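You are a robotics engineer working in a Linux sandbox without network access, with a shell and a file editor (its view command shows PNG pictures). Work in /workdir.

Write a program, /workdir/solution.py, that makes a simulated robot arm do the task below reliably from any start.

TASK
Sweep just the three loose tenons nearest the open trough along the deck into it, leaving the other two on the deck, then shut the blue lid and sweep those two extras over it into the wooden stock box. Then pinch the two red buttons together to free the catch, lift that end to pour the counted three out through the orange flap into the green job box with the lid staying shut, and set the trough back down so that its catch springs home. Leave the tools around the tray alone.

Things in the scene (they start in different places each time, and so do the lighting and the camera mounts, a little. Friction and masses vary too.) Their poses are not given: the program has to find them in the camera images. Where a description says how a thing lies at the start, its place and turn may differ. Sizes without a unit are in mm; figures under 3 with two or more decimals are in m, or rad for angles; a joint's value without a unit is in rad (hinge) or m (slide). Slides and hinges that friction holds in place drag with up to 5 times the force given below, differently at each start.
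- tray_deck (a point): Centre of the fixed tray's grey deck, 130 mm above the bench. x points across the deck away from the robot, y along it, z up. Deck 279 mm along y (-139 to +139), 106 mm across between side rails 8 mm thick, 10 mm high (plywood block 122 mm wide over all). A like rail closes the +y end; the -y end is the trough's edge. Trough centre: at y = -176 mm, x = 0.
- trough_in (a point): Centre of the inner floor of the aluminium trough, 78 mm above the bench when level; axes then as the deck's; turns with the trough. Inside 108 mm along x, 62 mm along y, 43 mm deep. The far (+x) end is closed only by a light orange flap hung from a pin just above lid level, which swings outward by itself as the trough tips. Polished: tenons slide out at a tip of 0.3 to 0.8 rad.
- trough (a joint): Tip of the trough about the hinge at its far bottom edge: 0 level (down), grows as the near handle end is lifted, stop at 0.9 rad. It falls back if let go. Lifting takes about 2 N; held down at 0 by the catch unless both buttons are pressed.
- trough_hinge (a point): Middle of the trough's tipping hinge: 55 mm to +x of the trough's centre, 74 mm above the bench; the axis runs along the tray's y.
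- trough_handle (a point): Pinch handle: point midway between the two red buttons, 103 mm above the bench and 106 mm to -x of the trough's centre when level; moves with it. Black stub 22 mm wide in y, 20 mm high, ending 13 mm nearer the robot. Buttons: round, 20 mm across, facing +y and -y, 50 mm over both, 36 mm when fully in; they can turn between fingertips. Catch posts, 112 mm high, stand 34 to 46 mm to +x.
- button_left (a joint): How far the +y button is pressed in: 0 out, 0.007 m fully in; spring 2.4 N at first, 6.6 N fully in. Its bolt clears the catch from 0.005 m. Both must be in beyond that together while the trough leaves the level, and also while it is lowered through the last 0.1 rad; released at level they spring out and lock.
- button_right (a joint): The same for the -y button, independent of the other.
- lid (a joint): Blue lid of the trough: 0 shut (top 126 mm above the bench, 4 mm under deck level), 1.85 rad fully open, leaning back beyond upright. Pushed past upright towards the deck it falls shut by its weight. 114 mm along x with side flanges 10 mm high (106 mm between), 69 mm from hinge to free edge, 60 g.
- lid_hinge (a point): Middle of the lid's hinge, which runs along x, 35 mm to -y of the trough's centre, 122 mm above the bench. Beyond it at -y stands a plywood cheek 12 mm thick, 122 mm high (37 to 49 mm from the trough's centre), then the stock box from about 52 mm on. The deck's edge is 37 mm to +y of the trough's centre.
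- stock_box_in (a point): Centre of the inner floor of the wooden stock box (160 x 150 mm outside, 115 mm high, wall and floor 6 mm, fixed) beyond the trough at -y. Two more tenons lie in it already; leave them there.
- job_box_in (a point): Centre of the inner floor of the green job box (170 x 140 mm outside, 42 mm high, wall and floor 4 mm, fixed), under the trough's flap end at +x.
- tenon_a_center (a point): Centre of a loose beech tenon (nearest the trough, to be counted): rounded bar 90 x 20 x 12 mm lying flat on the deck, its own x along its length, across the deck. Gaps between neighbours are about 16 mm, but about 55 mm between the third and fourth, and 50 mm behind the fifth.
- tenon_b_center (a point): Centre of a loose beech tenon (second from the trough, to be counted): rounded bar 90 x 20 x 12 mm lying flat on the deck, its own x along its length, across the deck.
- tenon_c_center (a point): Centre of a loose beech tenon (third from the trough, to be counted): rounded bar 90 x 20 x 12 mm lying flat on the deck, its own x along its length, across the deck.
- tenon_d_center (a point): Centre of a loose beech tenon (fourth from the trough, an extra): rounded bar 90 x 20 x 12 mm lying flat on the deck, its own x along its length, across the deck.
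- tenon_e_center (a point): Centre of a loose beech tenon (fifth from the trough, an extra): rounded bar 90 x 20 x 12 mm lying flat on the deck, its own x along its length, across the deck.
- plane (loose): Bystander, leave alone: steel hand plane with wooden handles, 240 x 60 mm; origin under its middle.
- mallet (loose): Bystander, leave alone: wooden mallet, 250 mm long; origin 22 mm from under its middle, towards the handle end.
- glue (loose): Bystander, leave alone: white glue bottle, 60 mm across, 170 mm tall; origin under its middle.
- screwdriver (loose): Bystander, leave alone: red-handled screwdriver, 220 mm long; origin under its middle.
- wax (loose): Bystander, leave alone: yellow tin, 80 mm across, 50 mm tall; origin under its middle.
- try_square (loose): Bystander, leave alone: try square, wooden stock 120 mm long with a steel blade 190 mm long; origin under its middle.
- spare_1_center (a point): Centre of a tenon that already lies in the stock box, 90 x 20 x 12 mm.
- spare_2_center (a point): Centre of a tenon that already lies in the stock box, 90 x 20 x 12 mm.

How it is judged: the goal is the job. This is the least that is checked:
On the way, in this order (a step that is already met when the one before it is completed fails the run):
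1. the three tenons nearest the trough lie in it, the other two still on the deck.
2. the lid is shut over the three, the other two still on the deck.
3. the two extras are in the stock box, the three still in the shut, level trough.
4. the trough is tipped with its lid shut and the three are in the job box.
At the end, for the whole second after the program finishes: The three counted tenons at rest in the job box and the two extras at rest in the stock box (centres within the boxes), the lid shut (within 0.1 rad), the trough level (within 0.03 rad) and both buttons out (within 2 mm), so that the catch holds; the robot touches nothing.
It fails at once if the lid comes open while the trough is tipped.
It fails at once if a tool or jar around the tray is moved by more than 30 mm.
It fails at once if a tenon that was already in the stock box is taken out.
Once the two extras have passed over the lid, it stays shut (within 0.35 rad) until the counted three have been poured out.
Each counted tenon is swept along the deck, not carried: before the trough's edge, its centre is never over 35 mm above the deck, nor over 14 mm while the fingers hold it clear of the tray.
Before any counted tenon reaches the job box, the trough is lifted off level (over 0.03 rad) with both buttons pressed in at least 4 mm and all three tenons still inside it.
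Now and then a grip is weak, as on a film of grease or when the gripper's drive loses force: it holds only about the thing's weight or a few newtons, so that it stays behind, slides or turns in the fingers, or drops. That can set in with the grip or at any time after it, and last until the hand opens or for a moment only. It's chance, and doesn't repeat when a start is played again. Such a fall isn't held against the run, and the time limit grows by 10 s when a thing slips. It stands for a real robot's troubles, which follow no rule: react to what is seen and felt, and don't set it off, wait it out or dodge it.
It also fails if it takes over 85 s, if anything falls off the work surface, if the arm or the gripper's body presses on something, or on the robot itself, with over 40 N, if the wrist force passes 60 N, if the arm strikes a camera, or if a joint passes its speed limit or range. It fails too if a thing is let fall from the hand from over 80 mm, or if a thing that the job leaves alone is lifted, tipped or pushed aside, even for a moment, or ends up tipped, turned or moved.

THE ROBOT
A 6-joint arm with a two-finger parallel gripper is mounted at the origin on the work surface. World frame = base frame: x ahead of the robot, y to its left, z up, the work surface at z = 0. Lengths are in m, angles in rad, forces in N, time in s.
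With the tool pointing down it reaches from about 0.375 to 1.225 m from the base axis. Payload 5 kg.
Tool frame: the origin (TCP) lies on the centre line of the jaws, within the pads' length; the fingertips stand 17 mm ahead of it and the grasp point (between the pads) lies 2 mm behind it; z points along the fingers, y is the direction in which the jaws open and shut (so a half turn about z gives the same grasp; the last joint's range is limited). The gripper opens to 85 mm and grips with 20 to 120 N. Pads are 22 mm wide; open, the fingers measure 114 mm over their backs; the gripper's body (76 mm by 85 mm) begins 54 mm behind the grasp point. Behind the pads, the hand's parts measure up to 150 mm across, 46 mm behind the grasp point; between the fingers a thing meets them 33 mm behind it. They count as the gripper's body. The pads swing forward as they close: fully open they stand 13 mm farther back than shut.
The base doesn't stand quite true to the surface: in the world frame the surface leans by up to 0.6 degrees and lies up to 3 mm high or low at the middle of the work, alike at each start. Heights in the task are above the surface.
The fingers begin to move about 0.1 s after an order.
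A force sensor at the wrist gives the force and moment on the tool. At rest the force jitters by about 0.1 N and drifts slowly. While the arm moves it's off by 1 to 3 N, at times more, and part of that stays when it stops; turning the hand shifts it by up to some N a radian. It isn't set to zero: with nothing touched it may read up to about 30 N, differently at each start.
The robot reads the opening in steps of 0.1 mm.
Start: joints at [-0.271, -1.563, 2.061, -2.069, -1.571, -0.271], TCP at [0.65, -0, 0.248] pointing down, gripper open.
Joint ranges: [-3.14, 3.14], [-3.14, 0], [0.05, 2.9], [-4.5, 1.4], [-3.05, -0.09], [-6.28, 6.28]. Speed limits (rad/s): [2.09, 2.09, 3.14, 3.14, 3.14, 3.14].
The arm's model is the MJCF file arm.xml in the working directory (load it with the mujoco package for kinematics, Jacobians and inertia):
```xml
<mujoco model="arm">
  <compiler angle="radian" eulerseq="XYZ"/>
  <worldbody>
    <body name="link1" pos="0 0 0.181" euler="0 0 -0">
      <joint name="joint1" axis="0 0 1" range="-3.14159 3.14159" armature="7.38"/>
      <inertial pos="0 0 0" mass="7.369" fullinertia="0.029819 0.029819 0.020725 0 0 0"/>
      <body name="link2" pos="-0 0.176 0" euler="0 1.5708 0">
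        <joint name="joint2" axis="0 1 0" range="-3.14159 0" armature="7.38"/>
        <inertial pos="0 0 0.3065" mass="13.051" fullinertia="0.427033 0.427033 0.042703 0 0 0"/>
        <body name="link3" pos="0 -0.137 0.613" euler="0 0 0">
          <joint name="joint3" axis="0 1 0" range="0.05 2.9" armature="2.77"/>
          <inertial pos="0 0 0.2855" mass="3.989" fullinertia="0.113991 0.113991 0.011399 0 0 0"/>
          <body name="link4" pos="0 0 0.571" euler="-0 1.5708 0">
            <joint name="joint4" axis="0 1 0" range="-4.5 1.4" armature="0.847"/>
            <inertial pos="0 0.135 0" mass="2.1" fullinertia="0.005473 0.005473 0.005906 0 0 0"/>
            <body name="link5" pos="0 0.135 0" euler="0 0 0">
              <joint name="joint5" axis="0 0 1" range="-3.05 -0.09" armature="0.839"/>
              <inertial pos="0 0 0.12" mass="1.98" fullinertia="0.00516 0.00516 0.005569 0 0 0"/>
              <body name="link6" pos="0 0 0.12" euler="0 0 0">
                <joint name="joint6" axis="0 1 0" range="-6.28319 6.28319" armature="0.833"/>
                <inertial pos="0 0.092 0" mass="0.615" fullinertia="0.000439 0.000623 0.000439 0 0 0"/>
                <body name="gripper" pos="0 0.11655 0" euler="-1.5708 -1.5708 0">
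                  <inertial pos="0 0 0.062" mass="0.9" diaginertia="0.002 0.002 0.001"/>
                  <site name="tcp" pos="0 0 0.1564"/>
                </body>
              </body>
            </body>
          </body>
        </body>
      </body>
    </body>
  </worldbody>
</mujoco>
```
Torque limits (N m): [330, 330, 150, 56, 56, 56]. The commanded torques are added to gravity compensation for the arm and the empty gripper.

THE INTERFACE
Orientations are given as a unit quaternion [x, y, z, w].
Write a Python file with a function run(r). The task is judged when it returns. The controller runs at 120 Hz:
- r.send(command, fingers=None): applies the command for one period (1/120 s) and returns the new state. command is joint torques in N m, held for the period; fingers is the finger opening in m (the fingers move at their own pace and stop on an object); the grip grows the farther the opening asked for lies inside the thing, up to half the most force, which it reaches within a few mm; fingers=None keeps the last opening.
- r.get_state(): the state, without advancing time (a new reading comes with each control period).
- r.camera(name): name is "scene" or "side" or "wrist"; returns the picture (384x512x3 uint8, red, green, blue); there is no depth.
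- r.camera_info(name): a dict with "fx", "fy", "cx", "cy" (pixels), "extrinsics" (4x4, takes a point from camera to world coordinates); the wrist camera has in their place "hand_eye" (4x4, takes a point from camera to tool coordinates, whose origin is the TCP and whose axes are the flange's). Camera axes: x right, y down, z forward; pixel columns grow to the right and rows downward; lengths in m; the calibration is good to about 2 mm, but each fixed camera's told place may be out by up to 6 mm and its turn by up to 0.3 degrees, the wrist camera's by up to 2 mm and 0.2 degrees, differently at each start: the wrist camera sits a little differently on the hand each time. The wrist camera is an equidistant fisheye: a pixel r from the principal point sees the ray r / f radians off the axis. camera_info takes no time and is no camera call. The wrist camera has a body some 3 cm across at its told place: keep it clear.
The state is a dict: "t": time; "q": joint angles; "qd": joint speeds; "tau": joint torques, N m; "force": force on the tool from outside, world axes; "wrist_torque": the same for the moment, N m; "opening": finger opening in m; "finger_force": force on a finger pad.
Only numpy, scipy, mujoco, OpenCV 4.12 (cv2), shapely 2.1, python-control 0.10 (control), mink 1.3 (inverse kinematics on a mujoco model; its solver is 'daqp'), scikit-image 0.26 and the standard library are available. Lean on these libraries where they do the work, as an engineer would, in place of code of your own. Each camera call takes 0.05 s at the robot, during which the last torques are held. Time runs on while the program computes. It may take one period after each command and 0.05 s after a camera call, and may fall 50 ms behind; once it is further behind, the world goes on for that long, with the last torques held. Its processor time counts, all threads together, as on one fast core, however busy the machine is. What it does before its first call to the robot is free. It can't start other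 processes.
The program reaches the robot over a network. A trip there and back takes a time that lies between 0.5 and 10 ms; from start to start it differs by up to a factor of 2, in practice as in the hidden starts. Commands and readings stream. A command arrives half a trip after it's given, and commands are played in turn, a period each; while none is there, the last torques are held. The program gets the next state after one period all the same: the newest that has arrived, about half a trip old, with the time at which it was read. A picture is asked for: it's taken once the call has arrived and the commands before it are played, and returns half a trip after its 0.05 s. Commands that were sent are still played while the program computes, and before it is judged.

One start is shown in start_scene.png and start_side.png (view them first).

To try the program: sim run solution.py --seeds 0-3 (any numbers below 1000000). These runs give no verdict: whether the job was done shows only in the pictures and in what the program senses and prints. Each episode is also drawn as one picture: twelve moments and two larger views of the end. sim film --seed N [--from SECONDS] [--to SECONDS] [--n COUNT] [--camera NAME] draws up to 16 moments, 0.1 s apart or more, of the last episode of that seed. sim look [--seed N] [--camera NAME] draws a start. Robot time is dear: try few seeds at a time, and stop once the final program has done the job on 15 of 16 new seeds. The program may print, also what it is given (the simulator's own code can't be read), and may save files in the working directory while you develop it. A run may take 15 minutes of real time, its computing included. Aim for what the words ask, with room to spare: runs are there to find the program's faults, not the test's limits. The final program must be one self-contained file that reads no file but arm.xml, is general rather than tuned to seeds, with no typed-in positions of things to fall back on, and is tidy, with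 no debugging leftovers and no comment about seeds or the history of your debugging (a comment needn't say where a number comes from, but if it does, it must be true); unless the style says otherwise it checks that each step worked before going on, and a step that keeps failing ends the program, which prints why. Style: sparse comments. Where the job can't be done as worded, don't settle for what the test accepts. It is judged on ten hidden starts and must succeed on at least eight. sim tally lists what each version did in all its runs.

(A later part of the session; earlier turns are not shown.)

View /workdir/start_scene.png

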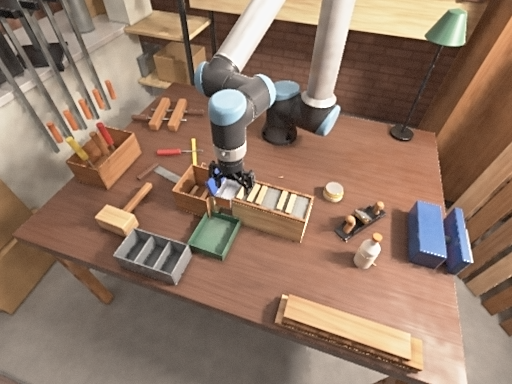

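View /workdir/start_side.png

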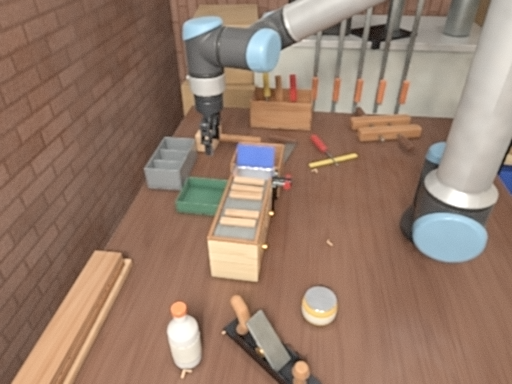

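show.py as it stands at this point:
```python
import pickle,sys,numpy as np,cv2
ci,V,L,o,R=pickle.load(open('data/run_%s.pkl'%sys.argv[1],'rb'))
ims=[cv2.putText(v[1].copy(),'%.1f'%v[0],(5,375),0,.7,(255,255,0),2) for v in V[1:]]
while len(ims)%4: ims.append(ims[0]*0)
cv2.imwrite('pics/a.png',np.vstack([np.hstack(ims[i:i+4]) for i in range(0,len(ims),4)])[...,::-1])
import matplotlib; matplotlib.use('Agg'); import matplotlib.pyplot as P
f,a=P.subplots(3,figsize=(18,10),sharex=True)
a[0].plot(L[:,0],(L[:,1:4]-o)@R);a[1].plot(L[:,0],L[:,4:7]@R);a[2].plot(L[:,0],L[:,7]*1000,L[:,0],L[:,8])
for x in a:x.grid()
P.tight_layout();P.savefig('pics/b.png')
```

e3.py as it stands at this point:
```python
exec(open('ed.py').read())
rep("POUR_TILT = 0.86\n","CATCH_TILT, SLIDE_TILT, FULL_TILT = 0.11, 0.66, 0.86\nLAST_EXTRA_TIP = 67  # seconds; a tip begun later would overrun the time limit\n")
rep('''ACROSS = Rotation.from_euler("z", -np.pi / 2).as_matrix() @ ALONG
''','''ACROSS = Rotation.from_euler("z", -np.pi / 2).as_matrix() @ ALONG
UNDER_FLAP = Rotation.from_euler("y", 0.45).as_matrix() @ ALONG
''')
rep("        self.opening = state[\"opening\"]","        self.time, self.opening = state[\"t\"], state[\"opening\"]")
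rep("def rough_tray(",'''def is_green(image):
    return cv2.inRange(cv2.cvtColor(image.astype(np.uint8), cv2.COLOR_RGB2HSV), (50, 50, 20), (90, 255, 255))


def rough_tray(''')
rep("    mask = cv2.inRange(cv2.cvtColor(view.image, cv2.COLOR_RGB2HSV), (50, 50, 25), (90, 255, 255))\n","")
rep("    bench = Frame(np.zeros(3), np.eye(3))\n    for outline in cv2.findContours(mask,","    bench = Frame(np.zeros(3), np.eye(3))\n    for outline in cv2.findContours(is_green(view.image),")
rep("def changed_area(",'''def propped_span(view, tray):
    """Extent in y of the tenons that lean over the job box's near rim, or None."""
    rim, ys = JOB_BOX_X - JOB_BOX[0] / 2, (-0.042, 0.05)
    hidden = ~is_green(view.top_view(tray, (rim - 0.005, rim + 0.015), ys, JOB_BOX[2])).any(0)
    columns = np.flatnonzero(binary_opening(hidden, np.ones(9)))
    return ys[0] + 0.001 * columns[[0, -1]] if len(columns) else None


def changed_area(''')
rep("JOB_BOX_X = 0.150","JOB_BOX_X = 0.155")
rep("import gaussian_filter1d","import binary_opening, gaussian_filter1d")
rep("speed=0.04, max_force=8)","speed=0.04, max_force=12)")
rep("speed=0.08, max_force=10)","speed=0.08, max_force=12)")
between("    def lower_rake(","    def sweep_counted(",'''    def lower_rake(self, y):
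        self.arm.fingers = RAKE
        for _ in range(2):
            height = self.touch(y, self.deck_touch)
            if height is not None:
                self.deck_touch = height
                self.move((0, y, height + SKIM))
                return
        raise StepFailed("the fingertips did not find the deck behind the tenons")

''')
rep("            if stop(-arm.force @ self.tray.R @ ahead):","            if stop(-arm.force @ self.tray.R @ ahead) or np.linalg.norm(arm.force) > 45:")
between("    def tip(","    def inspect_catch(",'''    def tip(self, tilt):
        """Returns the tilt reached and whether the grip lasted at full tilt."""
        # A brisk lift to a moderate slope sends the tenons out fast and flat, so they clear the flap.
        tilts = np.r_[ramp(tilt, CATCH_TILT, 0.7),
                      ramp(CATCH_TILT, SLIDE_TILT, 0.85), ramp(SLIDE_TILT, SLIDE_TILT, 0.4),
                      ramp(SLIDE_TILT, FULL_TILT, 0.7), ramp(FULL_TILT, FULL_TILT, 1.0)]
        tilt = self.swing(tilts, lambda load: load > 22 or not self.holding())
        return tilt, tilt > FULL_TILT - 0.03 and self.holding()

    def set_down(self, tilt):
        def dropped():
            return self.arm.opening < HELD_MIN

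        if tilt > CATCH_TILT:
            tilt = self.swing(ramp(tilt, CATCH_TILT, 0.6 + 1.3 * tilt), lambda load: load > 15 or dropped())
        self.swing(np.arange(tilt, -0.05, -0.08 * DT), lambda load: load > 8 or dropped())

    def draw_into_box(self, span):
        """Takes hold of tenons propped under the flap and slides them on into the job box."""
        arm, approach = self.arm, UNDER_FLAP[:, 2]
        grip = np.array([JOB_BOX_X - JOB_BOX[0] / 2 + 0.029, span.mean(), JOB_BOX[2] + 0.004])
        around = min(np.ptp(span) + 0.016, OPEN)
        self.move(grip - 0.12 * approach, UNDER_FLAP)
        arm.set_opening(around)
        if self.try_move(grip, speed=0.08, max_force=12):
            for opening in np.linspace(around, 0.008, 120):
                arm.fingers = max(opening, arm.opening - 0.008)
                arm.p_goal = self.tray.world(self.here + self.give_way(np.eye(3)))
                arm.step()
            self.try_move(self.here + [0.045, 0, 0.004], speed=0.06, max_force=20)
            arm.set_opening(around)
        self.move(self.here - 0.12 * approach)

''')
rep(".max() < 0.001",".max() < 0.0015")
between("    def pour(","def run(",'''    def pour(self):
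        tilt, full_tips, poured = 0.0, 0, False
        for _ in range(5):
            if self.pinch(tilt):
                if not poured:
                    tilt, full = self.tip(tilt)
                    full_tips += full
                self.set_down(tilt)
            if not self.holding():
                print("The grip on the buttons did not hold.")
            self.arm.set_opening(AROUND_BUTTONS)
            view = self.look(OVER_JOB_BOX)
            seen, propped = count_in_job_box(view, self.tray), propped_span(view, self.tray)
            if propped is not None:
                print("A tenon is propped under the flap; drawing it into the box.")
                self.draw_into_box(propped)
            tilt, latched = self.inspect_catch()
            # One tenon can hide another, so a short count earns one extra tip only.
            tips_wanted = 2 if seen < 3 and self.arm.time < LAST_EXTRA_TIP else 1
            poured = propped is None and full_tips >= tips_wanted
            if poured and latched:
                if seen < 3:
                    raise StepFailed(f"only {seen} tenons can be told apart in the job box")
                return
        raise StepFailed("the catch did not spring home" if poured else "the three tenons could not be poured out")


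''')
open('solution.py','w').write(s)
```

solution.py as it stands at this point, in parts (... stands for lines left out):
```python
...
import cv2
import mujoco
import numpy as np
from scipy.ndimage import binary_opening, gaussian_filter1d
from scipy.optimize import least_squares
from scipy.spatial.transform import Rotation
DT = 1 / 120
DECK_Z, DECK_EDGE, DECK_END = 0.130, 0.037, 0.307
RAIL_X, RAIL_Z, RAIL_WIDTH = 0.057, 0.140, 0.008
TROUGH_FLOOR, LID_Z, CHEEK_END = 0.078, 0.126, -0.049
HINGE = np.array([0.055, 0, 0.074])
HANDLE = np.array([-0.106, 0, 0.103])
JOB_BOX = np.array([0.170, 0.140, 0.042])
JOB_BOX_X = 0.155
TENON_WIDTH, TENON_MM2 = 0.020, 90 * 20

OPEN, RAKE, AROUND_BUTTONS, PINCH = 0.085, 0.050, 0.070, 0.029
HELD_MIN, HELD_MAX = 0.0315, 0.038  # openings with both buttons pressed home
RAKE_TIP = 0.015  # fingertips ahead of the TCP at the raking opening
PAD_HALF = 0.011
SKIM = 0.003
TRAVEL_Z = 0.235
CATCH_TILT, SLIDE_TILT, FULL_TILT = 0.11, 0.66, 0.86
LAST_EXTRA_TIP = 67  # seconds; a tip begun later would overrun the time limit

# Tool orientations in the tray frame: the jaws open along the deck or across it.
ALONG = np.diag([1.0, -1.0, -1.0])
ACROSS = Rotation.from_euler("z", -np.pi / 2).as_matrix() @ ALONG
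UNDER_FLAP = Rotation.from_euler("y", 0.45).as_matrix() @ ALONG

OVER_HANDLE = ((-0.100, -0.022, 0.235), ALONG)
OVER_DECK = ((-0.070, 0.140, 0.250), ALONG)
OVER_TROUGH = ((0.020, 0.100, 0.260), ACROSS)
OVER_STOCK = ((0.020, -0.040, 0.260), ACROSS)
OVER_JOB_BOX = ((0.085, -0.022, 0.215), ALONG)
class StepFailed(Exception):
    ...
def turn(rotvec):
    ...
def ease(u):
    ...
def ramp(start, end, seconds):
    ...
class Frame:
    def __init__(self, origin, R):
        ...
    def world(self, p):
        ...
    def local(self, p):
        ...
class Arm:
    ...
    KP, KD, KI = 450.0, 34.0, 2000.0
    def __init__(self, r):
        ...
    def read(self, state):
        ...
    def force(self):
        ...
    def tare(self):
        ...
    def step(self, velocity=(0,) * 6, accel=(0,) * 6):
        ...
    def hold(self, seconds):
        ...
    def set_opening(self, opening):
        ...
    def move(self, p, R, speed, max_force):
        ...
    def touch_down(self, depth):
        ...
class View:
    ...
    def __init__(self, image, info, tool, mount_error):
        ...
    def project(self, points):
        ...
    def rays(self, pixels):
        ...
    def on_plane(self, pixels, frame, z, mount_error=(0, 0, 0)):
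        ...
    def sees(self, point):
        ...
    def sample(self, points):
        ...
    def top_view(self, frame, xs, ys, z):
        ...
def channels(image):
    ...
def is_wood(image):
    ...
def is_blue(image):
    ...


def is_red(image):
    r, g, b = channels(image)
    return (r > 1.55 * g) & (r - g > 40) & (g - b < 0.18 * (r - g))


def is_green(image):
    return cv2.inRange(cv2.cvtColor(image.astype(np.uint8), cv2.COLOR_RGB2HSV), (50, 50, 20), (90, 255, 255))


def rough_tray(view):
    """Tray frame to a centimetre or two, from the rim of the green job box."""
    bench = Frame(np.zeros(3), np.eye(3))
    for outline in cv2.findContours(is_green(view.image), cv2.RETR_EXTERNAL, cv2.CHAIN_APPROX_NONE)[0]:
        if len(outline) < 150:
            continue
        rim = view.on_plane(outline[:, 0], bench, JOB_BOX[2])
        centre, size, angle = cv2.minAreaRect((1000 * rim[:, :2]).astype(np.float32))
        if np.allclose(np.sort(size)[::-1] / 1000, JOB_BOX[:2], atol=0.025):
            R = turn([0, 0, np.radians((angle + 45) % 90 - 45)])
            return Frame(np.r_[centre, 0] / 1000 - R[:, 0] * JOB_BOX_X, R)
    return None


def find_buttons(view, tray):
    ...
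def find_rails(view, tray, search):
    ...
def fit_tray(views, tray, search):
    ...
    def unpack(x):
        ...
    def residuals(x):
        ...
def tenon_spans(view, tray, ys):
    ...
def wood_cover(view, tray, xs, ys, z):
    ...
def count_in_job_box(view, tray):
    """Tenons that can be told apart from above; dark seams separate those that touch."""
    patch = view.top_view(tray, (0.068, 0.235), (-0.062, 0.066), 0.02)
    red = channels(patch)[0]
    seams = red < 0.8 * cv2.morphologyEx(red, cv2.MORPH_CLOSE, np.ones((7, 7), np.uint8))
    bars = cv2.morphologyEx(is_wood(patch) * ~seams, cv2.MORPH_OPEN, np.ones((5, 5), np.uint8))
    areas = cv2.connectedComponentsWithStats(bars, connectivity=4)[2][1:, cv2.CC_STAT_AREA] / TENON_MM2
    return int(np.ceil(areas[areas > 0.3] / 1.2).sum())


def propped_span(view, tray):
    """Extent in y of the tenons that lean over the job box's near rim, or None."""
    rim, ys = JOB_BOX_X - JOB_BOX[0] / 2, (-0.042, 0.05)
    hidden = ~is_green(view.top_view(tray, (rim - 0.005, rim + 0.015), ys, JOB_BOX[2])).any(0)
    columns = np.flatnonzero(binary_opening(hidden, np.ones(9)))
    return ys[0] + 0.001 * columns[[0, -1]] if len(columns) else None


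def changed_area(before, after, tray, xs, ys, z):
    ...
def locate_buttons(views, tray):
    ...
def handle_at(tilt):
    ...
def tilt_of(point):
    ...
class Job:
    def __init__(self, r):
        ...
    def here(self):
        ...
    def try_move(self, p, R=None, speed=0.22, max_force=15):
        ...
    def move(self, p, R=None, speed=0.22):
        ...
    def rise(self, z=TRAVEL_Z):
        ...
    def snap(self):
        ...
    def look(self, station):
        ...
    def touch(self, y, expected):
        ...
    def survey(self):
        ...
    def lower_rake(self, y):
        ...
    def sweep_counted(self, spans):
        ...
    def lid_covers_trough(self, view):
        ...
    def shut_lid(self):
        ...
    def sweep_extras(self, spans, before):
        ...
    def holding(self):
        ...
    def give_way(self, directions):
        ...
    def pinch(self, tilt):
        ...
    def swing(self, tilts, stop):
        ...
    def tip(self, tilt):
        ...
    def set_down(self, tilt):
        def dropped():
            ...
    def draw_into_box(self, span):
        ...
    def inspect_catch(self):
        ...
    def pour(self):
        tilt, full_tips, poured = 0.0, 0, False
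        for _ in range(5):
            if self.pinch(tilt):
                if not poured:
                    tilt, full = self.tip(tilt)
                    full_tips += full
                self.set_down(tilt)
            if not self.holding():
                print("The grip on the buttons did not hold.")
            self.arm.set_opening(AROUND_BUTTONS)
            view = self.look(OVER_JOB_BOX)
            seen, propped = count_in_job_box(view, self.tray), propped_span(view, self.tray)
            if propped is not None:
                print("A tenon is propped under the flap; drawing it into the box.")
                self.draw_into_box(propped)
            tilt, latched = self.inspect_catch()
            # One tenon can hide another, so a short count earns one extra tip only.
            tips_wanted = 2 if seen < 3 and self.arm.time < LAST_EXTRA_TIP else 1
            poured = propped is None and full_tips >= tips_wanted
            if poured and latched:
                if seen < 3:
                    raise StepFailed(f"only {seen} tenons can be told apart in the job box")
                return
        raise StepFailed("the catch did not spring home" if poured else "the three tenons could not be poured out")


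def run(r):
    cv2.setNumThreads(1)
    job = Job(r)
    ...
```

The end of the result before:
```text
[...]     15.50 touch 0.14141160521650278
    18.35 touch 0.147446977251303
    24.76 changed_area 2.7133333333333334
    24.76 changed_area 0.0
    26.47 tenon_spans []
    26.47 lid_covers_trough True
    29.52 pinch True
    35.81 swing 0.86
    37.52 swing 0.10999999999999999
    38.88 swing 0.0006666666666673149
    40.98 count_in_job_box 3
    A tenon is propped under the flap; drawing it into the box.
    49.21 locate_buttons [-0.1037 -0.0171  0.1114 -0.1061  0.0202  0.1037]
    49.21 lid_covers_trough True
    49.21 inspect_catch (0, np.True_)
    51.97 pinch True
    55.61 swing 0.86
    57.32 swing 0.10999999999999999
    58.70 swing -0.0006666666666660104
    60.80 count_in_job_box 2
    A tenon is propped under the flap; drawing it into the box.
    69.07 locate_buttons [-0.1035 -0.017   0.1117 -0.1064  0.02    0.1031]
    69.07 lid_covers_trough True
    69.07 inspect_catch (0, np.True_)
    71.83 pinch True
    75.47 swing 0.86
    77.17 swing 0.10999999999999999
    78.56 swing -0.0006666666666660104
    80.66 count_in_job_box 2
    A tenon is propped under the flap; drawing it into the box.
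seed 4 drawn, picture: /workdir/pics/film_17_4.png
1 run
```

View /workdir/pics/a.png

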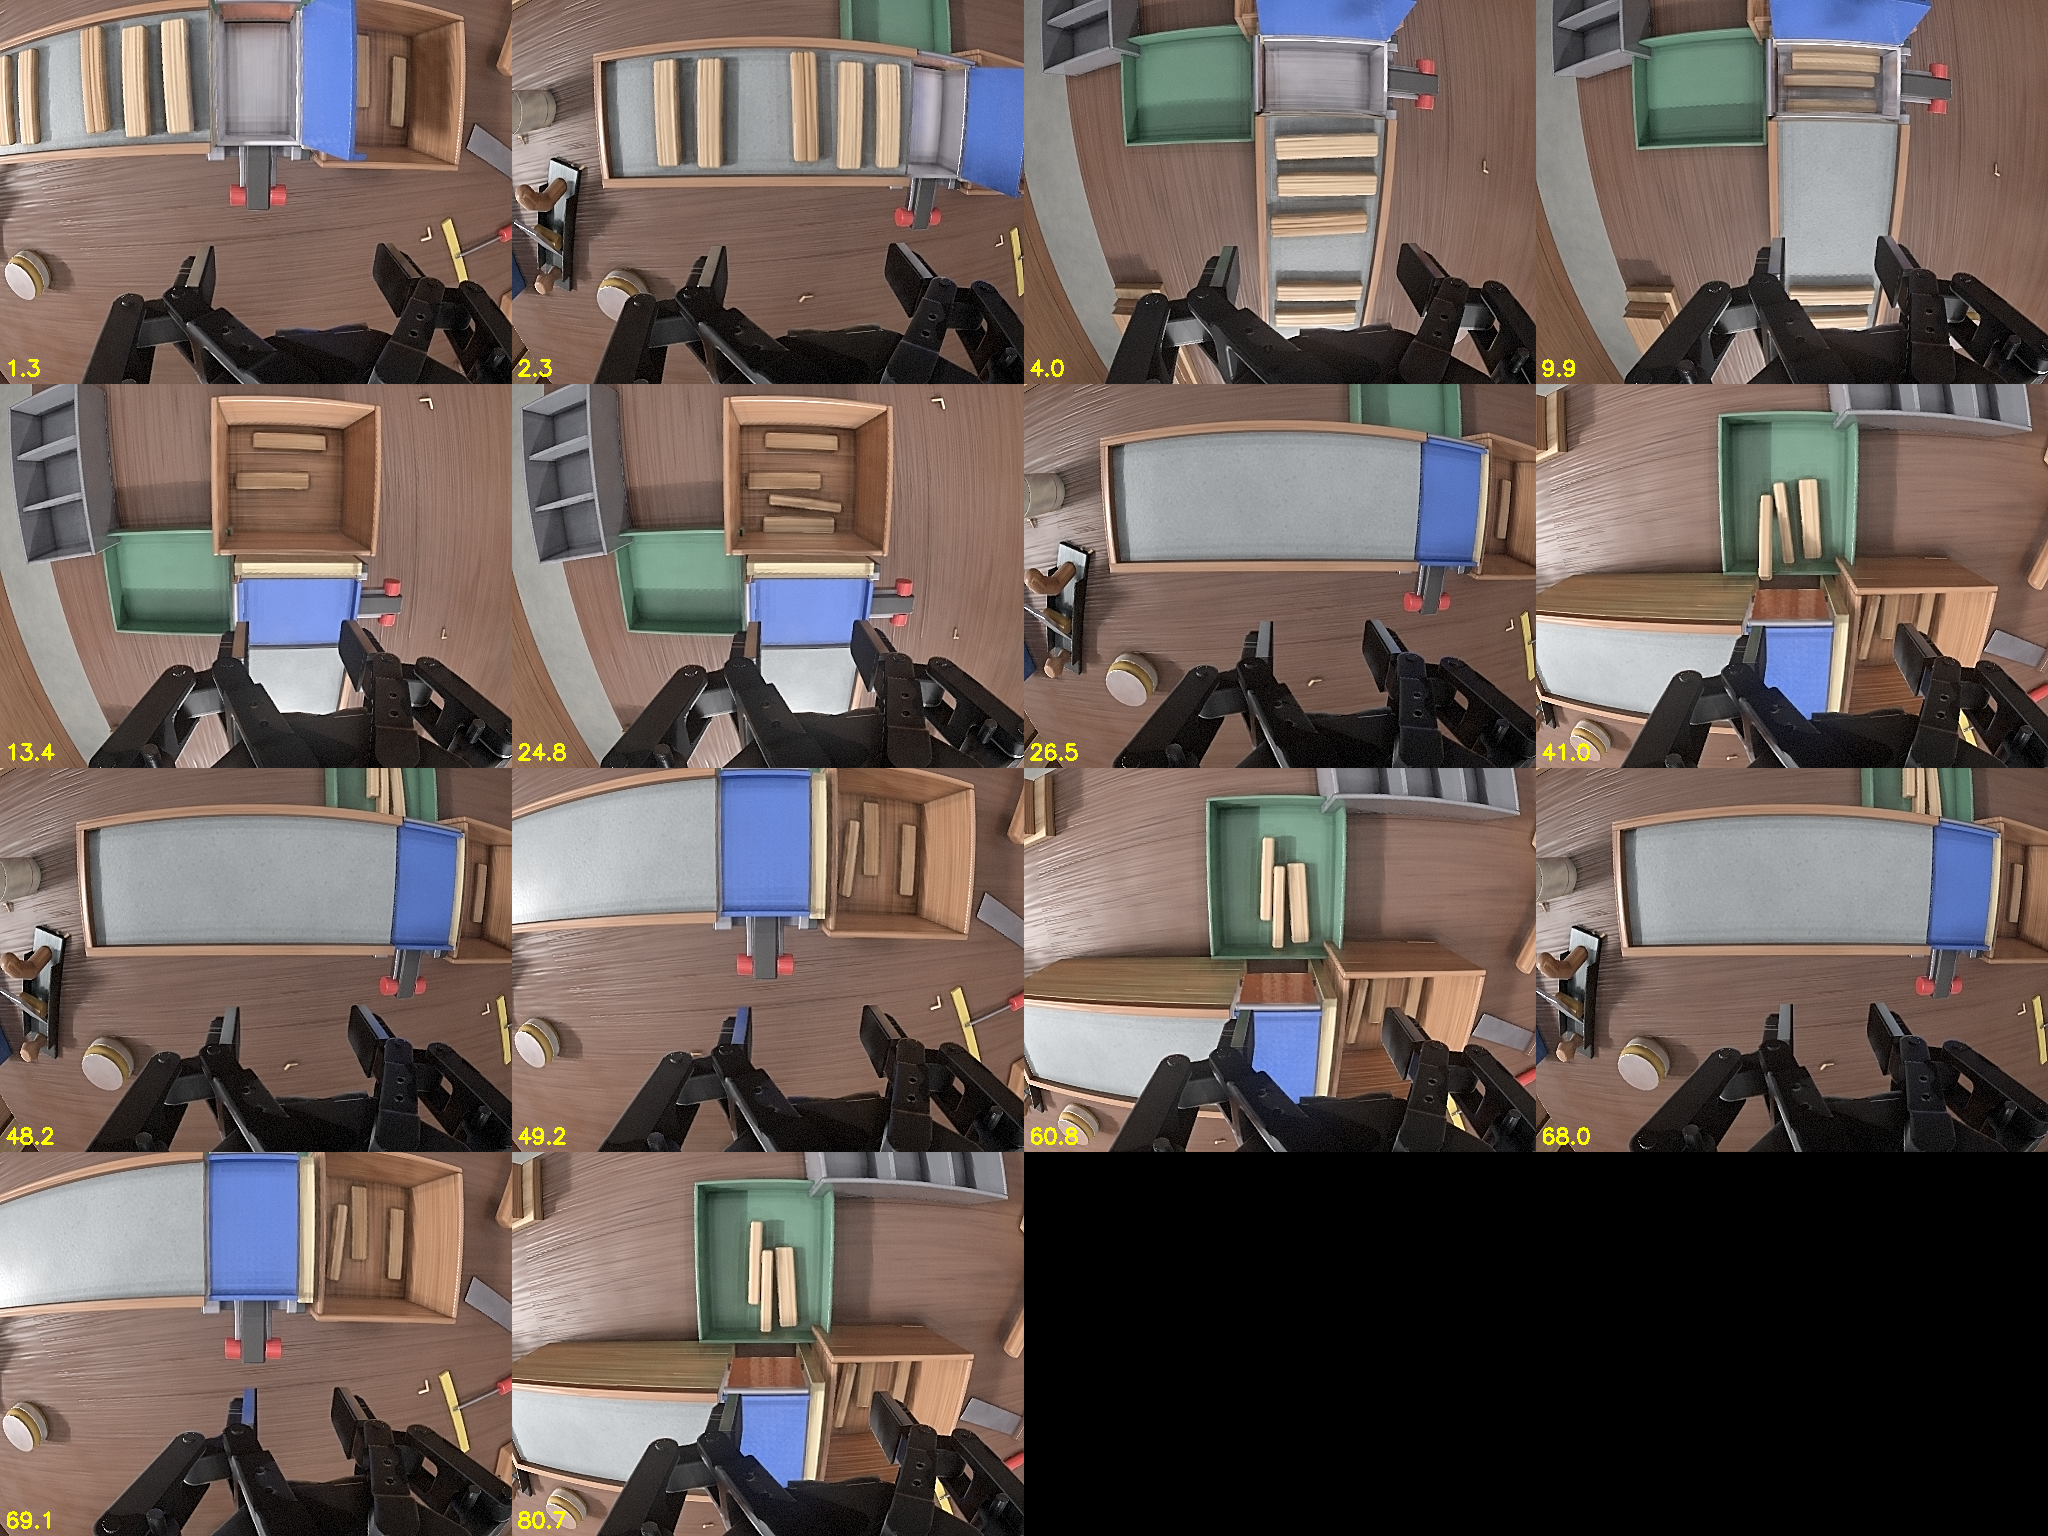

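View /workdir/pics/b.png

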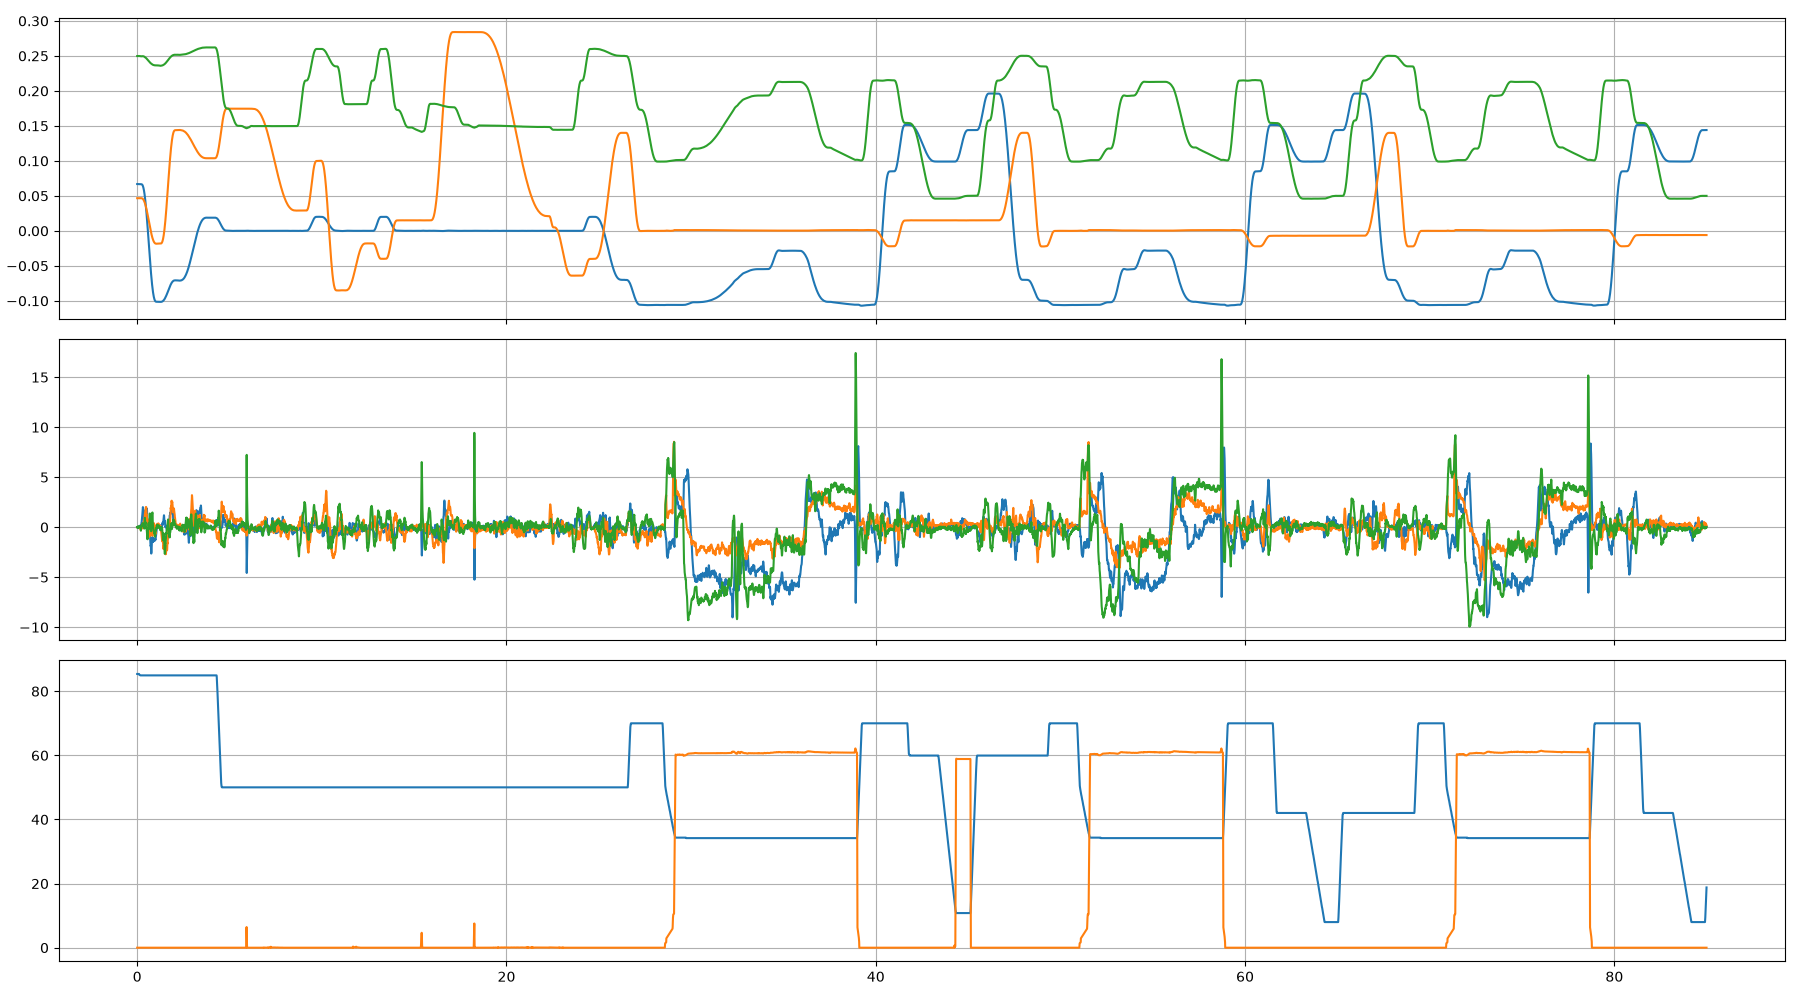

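```bash
cd /workdir; cat > e4.py <<'E'
exec(open('ed.py').read())
between("def is_green(","def rough_tray(","")
rep("    bench = Frame(np.zeros(3), np.eye(3))\n    for outline in cv2.findContours(is_green(view.image),","    mask = cv2.inRange(cv2.cvtColor(view.image, cv2.COLOR_RGB2HSV), (50, 50, 25), (90, 255, 255))\n    bench = Frame(np.zeros(3), np.eye(3))\n    for outline in cv2.findContours(mask,")
between("    hidden = ~is_green","    columns = np",'''    r, g, _ = channels(view.top_view(tray, (rim, rim + 0.009), ys, JOB_BOX[2]))
    hidden = ((r > 1.08 * g) & (r > 70)).all(0)
''')
between("    seams = red <","def propped_span",'''    seams = red < 0.86 * cv2.morphologyEx(red, cv2.MORPH_CLOSE, np.ones((7, 7), np.uint8))
    bars = cv2.morphologyEx(is_wood(patch) * ~seams, cv2.MORPH_OPEN, np.ones((5, 5), np.uint8))
    count = 0
    for outline in cv2.findContours(bars, cv2.RETR_EXTERNAL, cv2.CHAIN_APPROX_NONE)[0]:
        area, length = cv2.contourArea(outline) / TENON_MM2, 0.001 * max(cv2.minAreaRect(outline)[1])
        if area > 0.3:
            count += max(int(np.ceil(area / 1.15)), 2 if length > 1.12 * TENON_LENGTH else 1)
    return count


''')
rep("TENON_WIDTH, TENON_MM2 = 0.020, 90 * 20","TENON_LENGTH, TENON_WIDTH, TENON_MM2 = 0.090, 0.020, 90 * 20")
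rep("LAST_EXTRA_TIP = 67  # seconds; a tip begun later would overrun the time limit","LAST_TIP = 69  # seconds; a tip begun later would come too near the time limit")
between("            # One tenon can hide","def run(",'''            # One tenon can hide another, so a short count earns one extra tip only.
            poured = propped is None and full_tips >= (1 if seen >= 3 else 2)
            if latched and (poured or self.arm.time > LAST_TIP):
                break
        if not latched:
            raise StepFailed("the catch did not spring home")
        if seen < 3:
            raise StepFailed(f"only {seen} tenons can be told apart in the job box")
        if not poured:
            raise StepFailed("no pour went through cleanly")


''')
open('solution.py','w').write(s)
E
python e4.py; cat > jb.py <<'E'
from solution import *
import pickle,glob
for k in sorted(glob.glob('data/run_*')):
    ci,V,L,o,R=pickle.load(open(k,'rb'));T=Frame(o,R)
    for v in V[1:]:
        if np.linalg.norm(T.local(v[2])-OVER_JOB_BOX[0])<.01:
            w=View(v[1],ci,Frame(v[2],v[3]),v[4]);print(k,count_in_job_box(w,T),propped_span(w,T))
E
python jb.py
# test variant: let go of the handle part-way up on the first lift, to exercise the drop recovery
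cat solution.py hooks.py > dbg.py; cat >> dbg.py <<'E'
_st=Arm.step;_n=[0]
def _step(self,*a):
    f=self.fingers
    if f==PINCH and (self.p[2]>.15 or _n[0]) and _n[0]<40:
        _n[0]+=1;self.fingers=.058
    _st(self,*a);self.fingers=f
Arm.step=_step
E
sim run dbg.py --seeds 5; python show.py 16457
```

View /workdir/pics/a.png

View /workdir/pics/b.png

```text
data/run_10713.pkl 3 None
data/run_2718.pkl 3 None
data/run_33228.pkl 3 None
data/run_36439.pkl 3 None
data/run_36439.pkl 3 None
data/run_36439.pkl 3 None
data/run_36439.pkl 3 None
data/run_82415.pkl 3 [0.02  0.032]
data/run_82415.pkl 3 None
data/run_82415.pkl 3 None
seed 5: ran (50.5 s)
  peaks (forces smoothed over 0.04 s; joint_speed as a share of its limit): {'wrist_N': 15.37, 'joint_speed': 0.59}
  printed:
    key 16457
    4.09 fit_tray (array([ 0.5474,  0.0457, -0.0033]), array([-1.7714,  0.8067,  0.6044]), array([-0.0008, -0.0009,  0.    ]), np.float64(0.88))
    4.19 fit_tray (array([ 0.5473,  0.0456, -0.0033]), array([-1.7678,  0.8682,  0.6223]), array([-0.0008, -0.0009,  0.    ]), np.float64(0.89))
    4.29 tenon_spans [0.049 0.075 0.08  0.106 0.12  0.143 0.196 0.219 0.235 0.257]
    4.29 locate_buttons [-0.1027 -0.0211  0.1126 -0.1049  0.0163  0.1051]
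    6.06 touch 0.14697591367865134
    9.91 wood_cover 2.415
    9.91 tenon_spans []
    13.40 lid_covers_trough True
    15.28 touch 0.1436556342369781
    18.22 touch 0.14644130965795243
    24.58 changed_area 2.388333333333333
    24.58 changed_area 0.0
    26.29 tenon_spans []
    26.29 lid_covers_trough True
    29.34 pinch True
    30.56 swing 0.4984233054870957
    31.04 swing 0.3822630828034202
    31.05 swing 0.38159641613675355
    The grip on the buttons did not hold.
    32.95 count_in_job_box 3
    35.22 locate_buttons [-0.0975 -0.02    0.135  -0.0999  0.0176  0.1286]
    35.22 lid_covers_trough True
    35.22 inspect_catch (np.float64(0.14487617682644052), np.False_)
    37.88 pinch True
    41.52 swing 0.86
    43.23 swing 0.10999999999999999
    44.53 swing 0.006000000000000616
    46.63 count_in_job_box 3
    48.90 locate_buttons [-0.1031 -0.0199  0.1128 -0.1055  0.0175  0.1056]
    48.90 lid_covers_trough True
    48.90 inspect_catch (np.float64(0.002546736496204599), np.True_)
    Done: three tenons poured, two in stock, lid shut, catch home.
seed 5 drawn, picture: /workdir/pics/film_18_5.png
1 run
```

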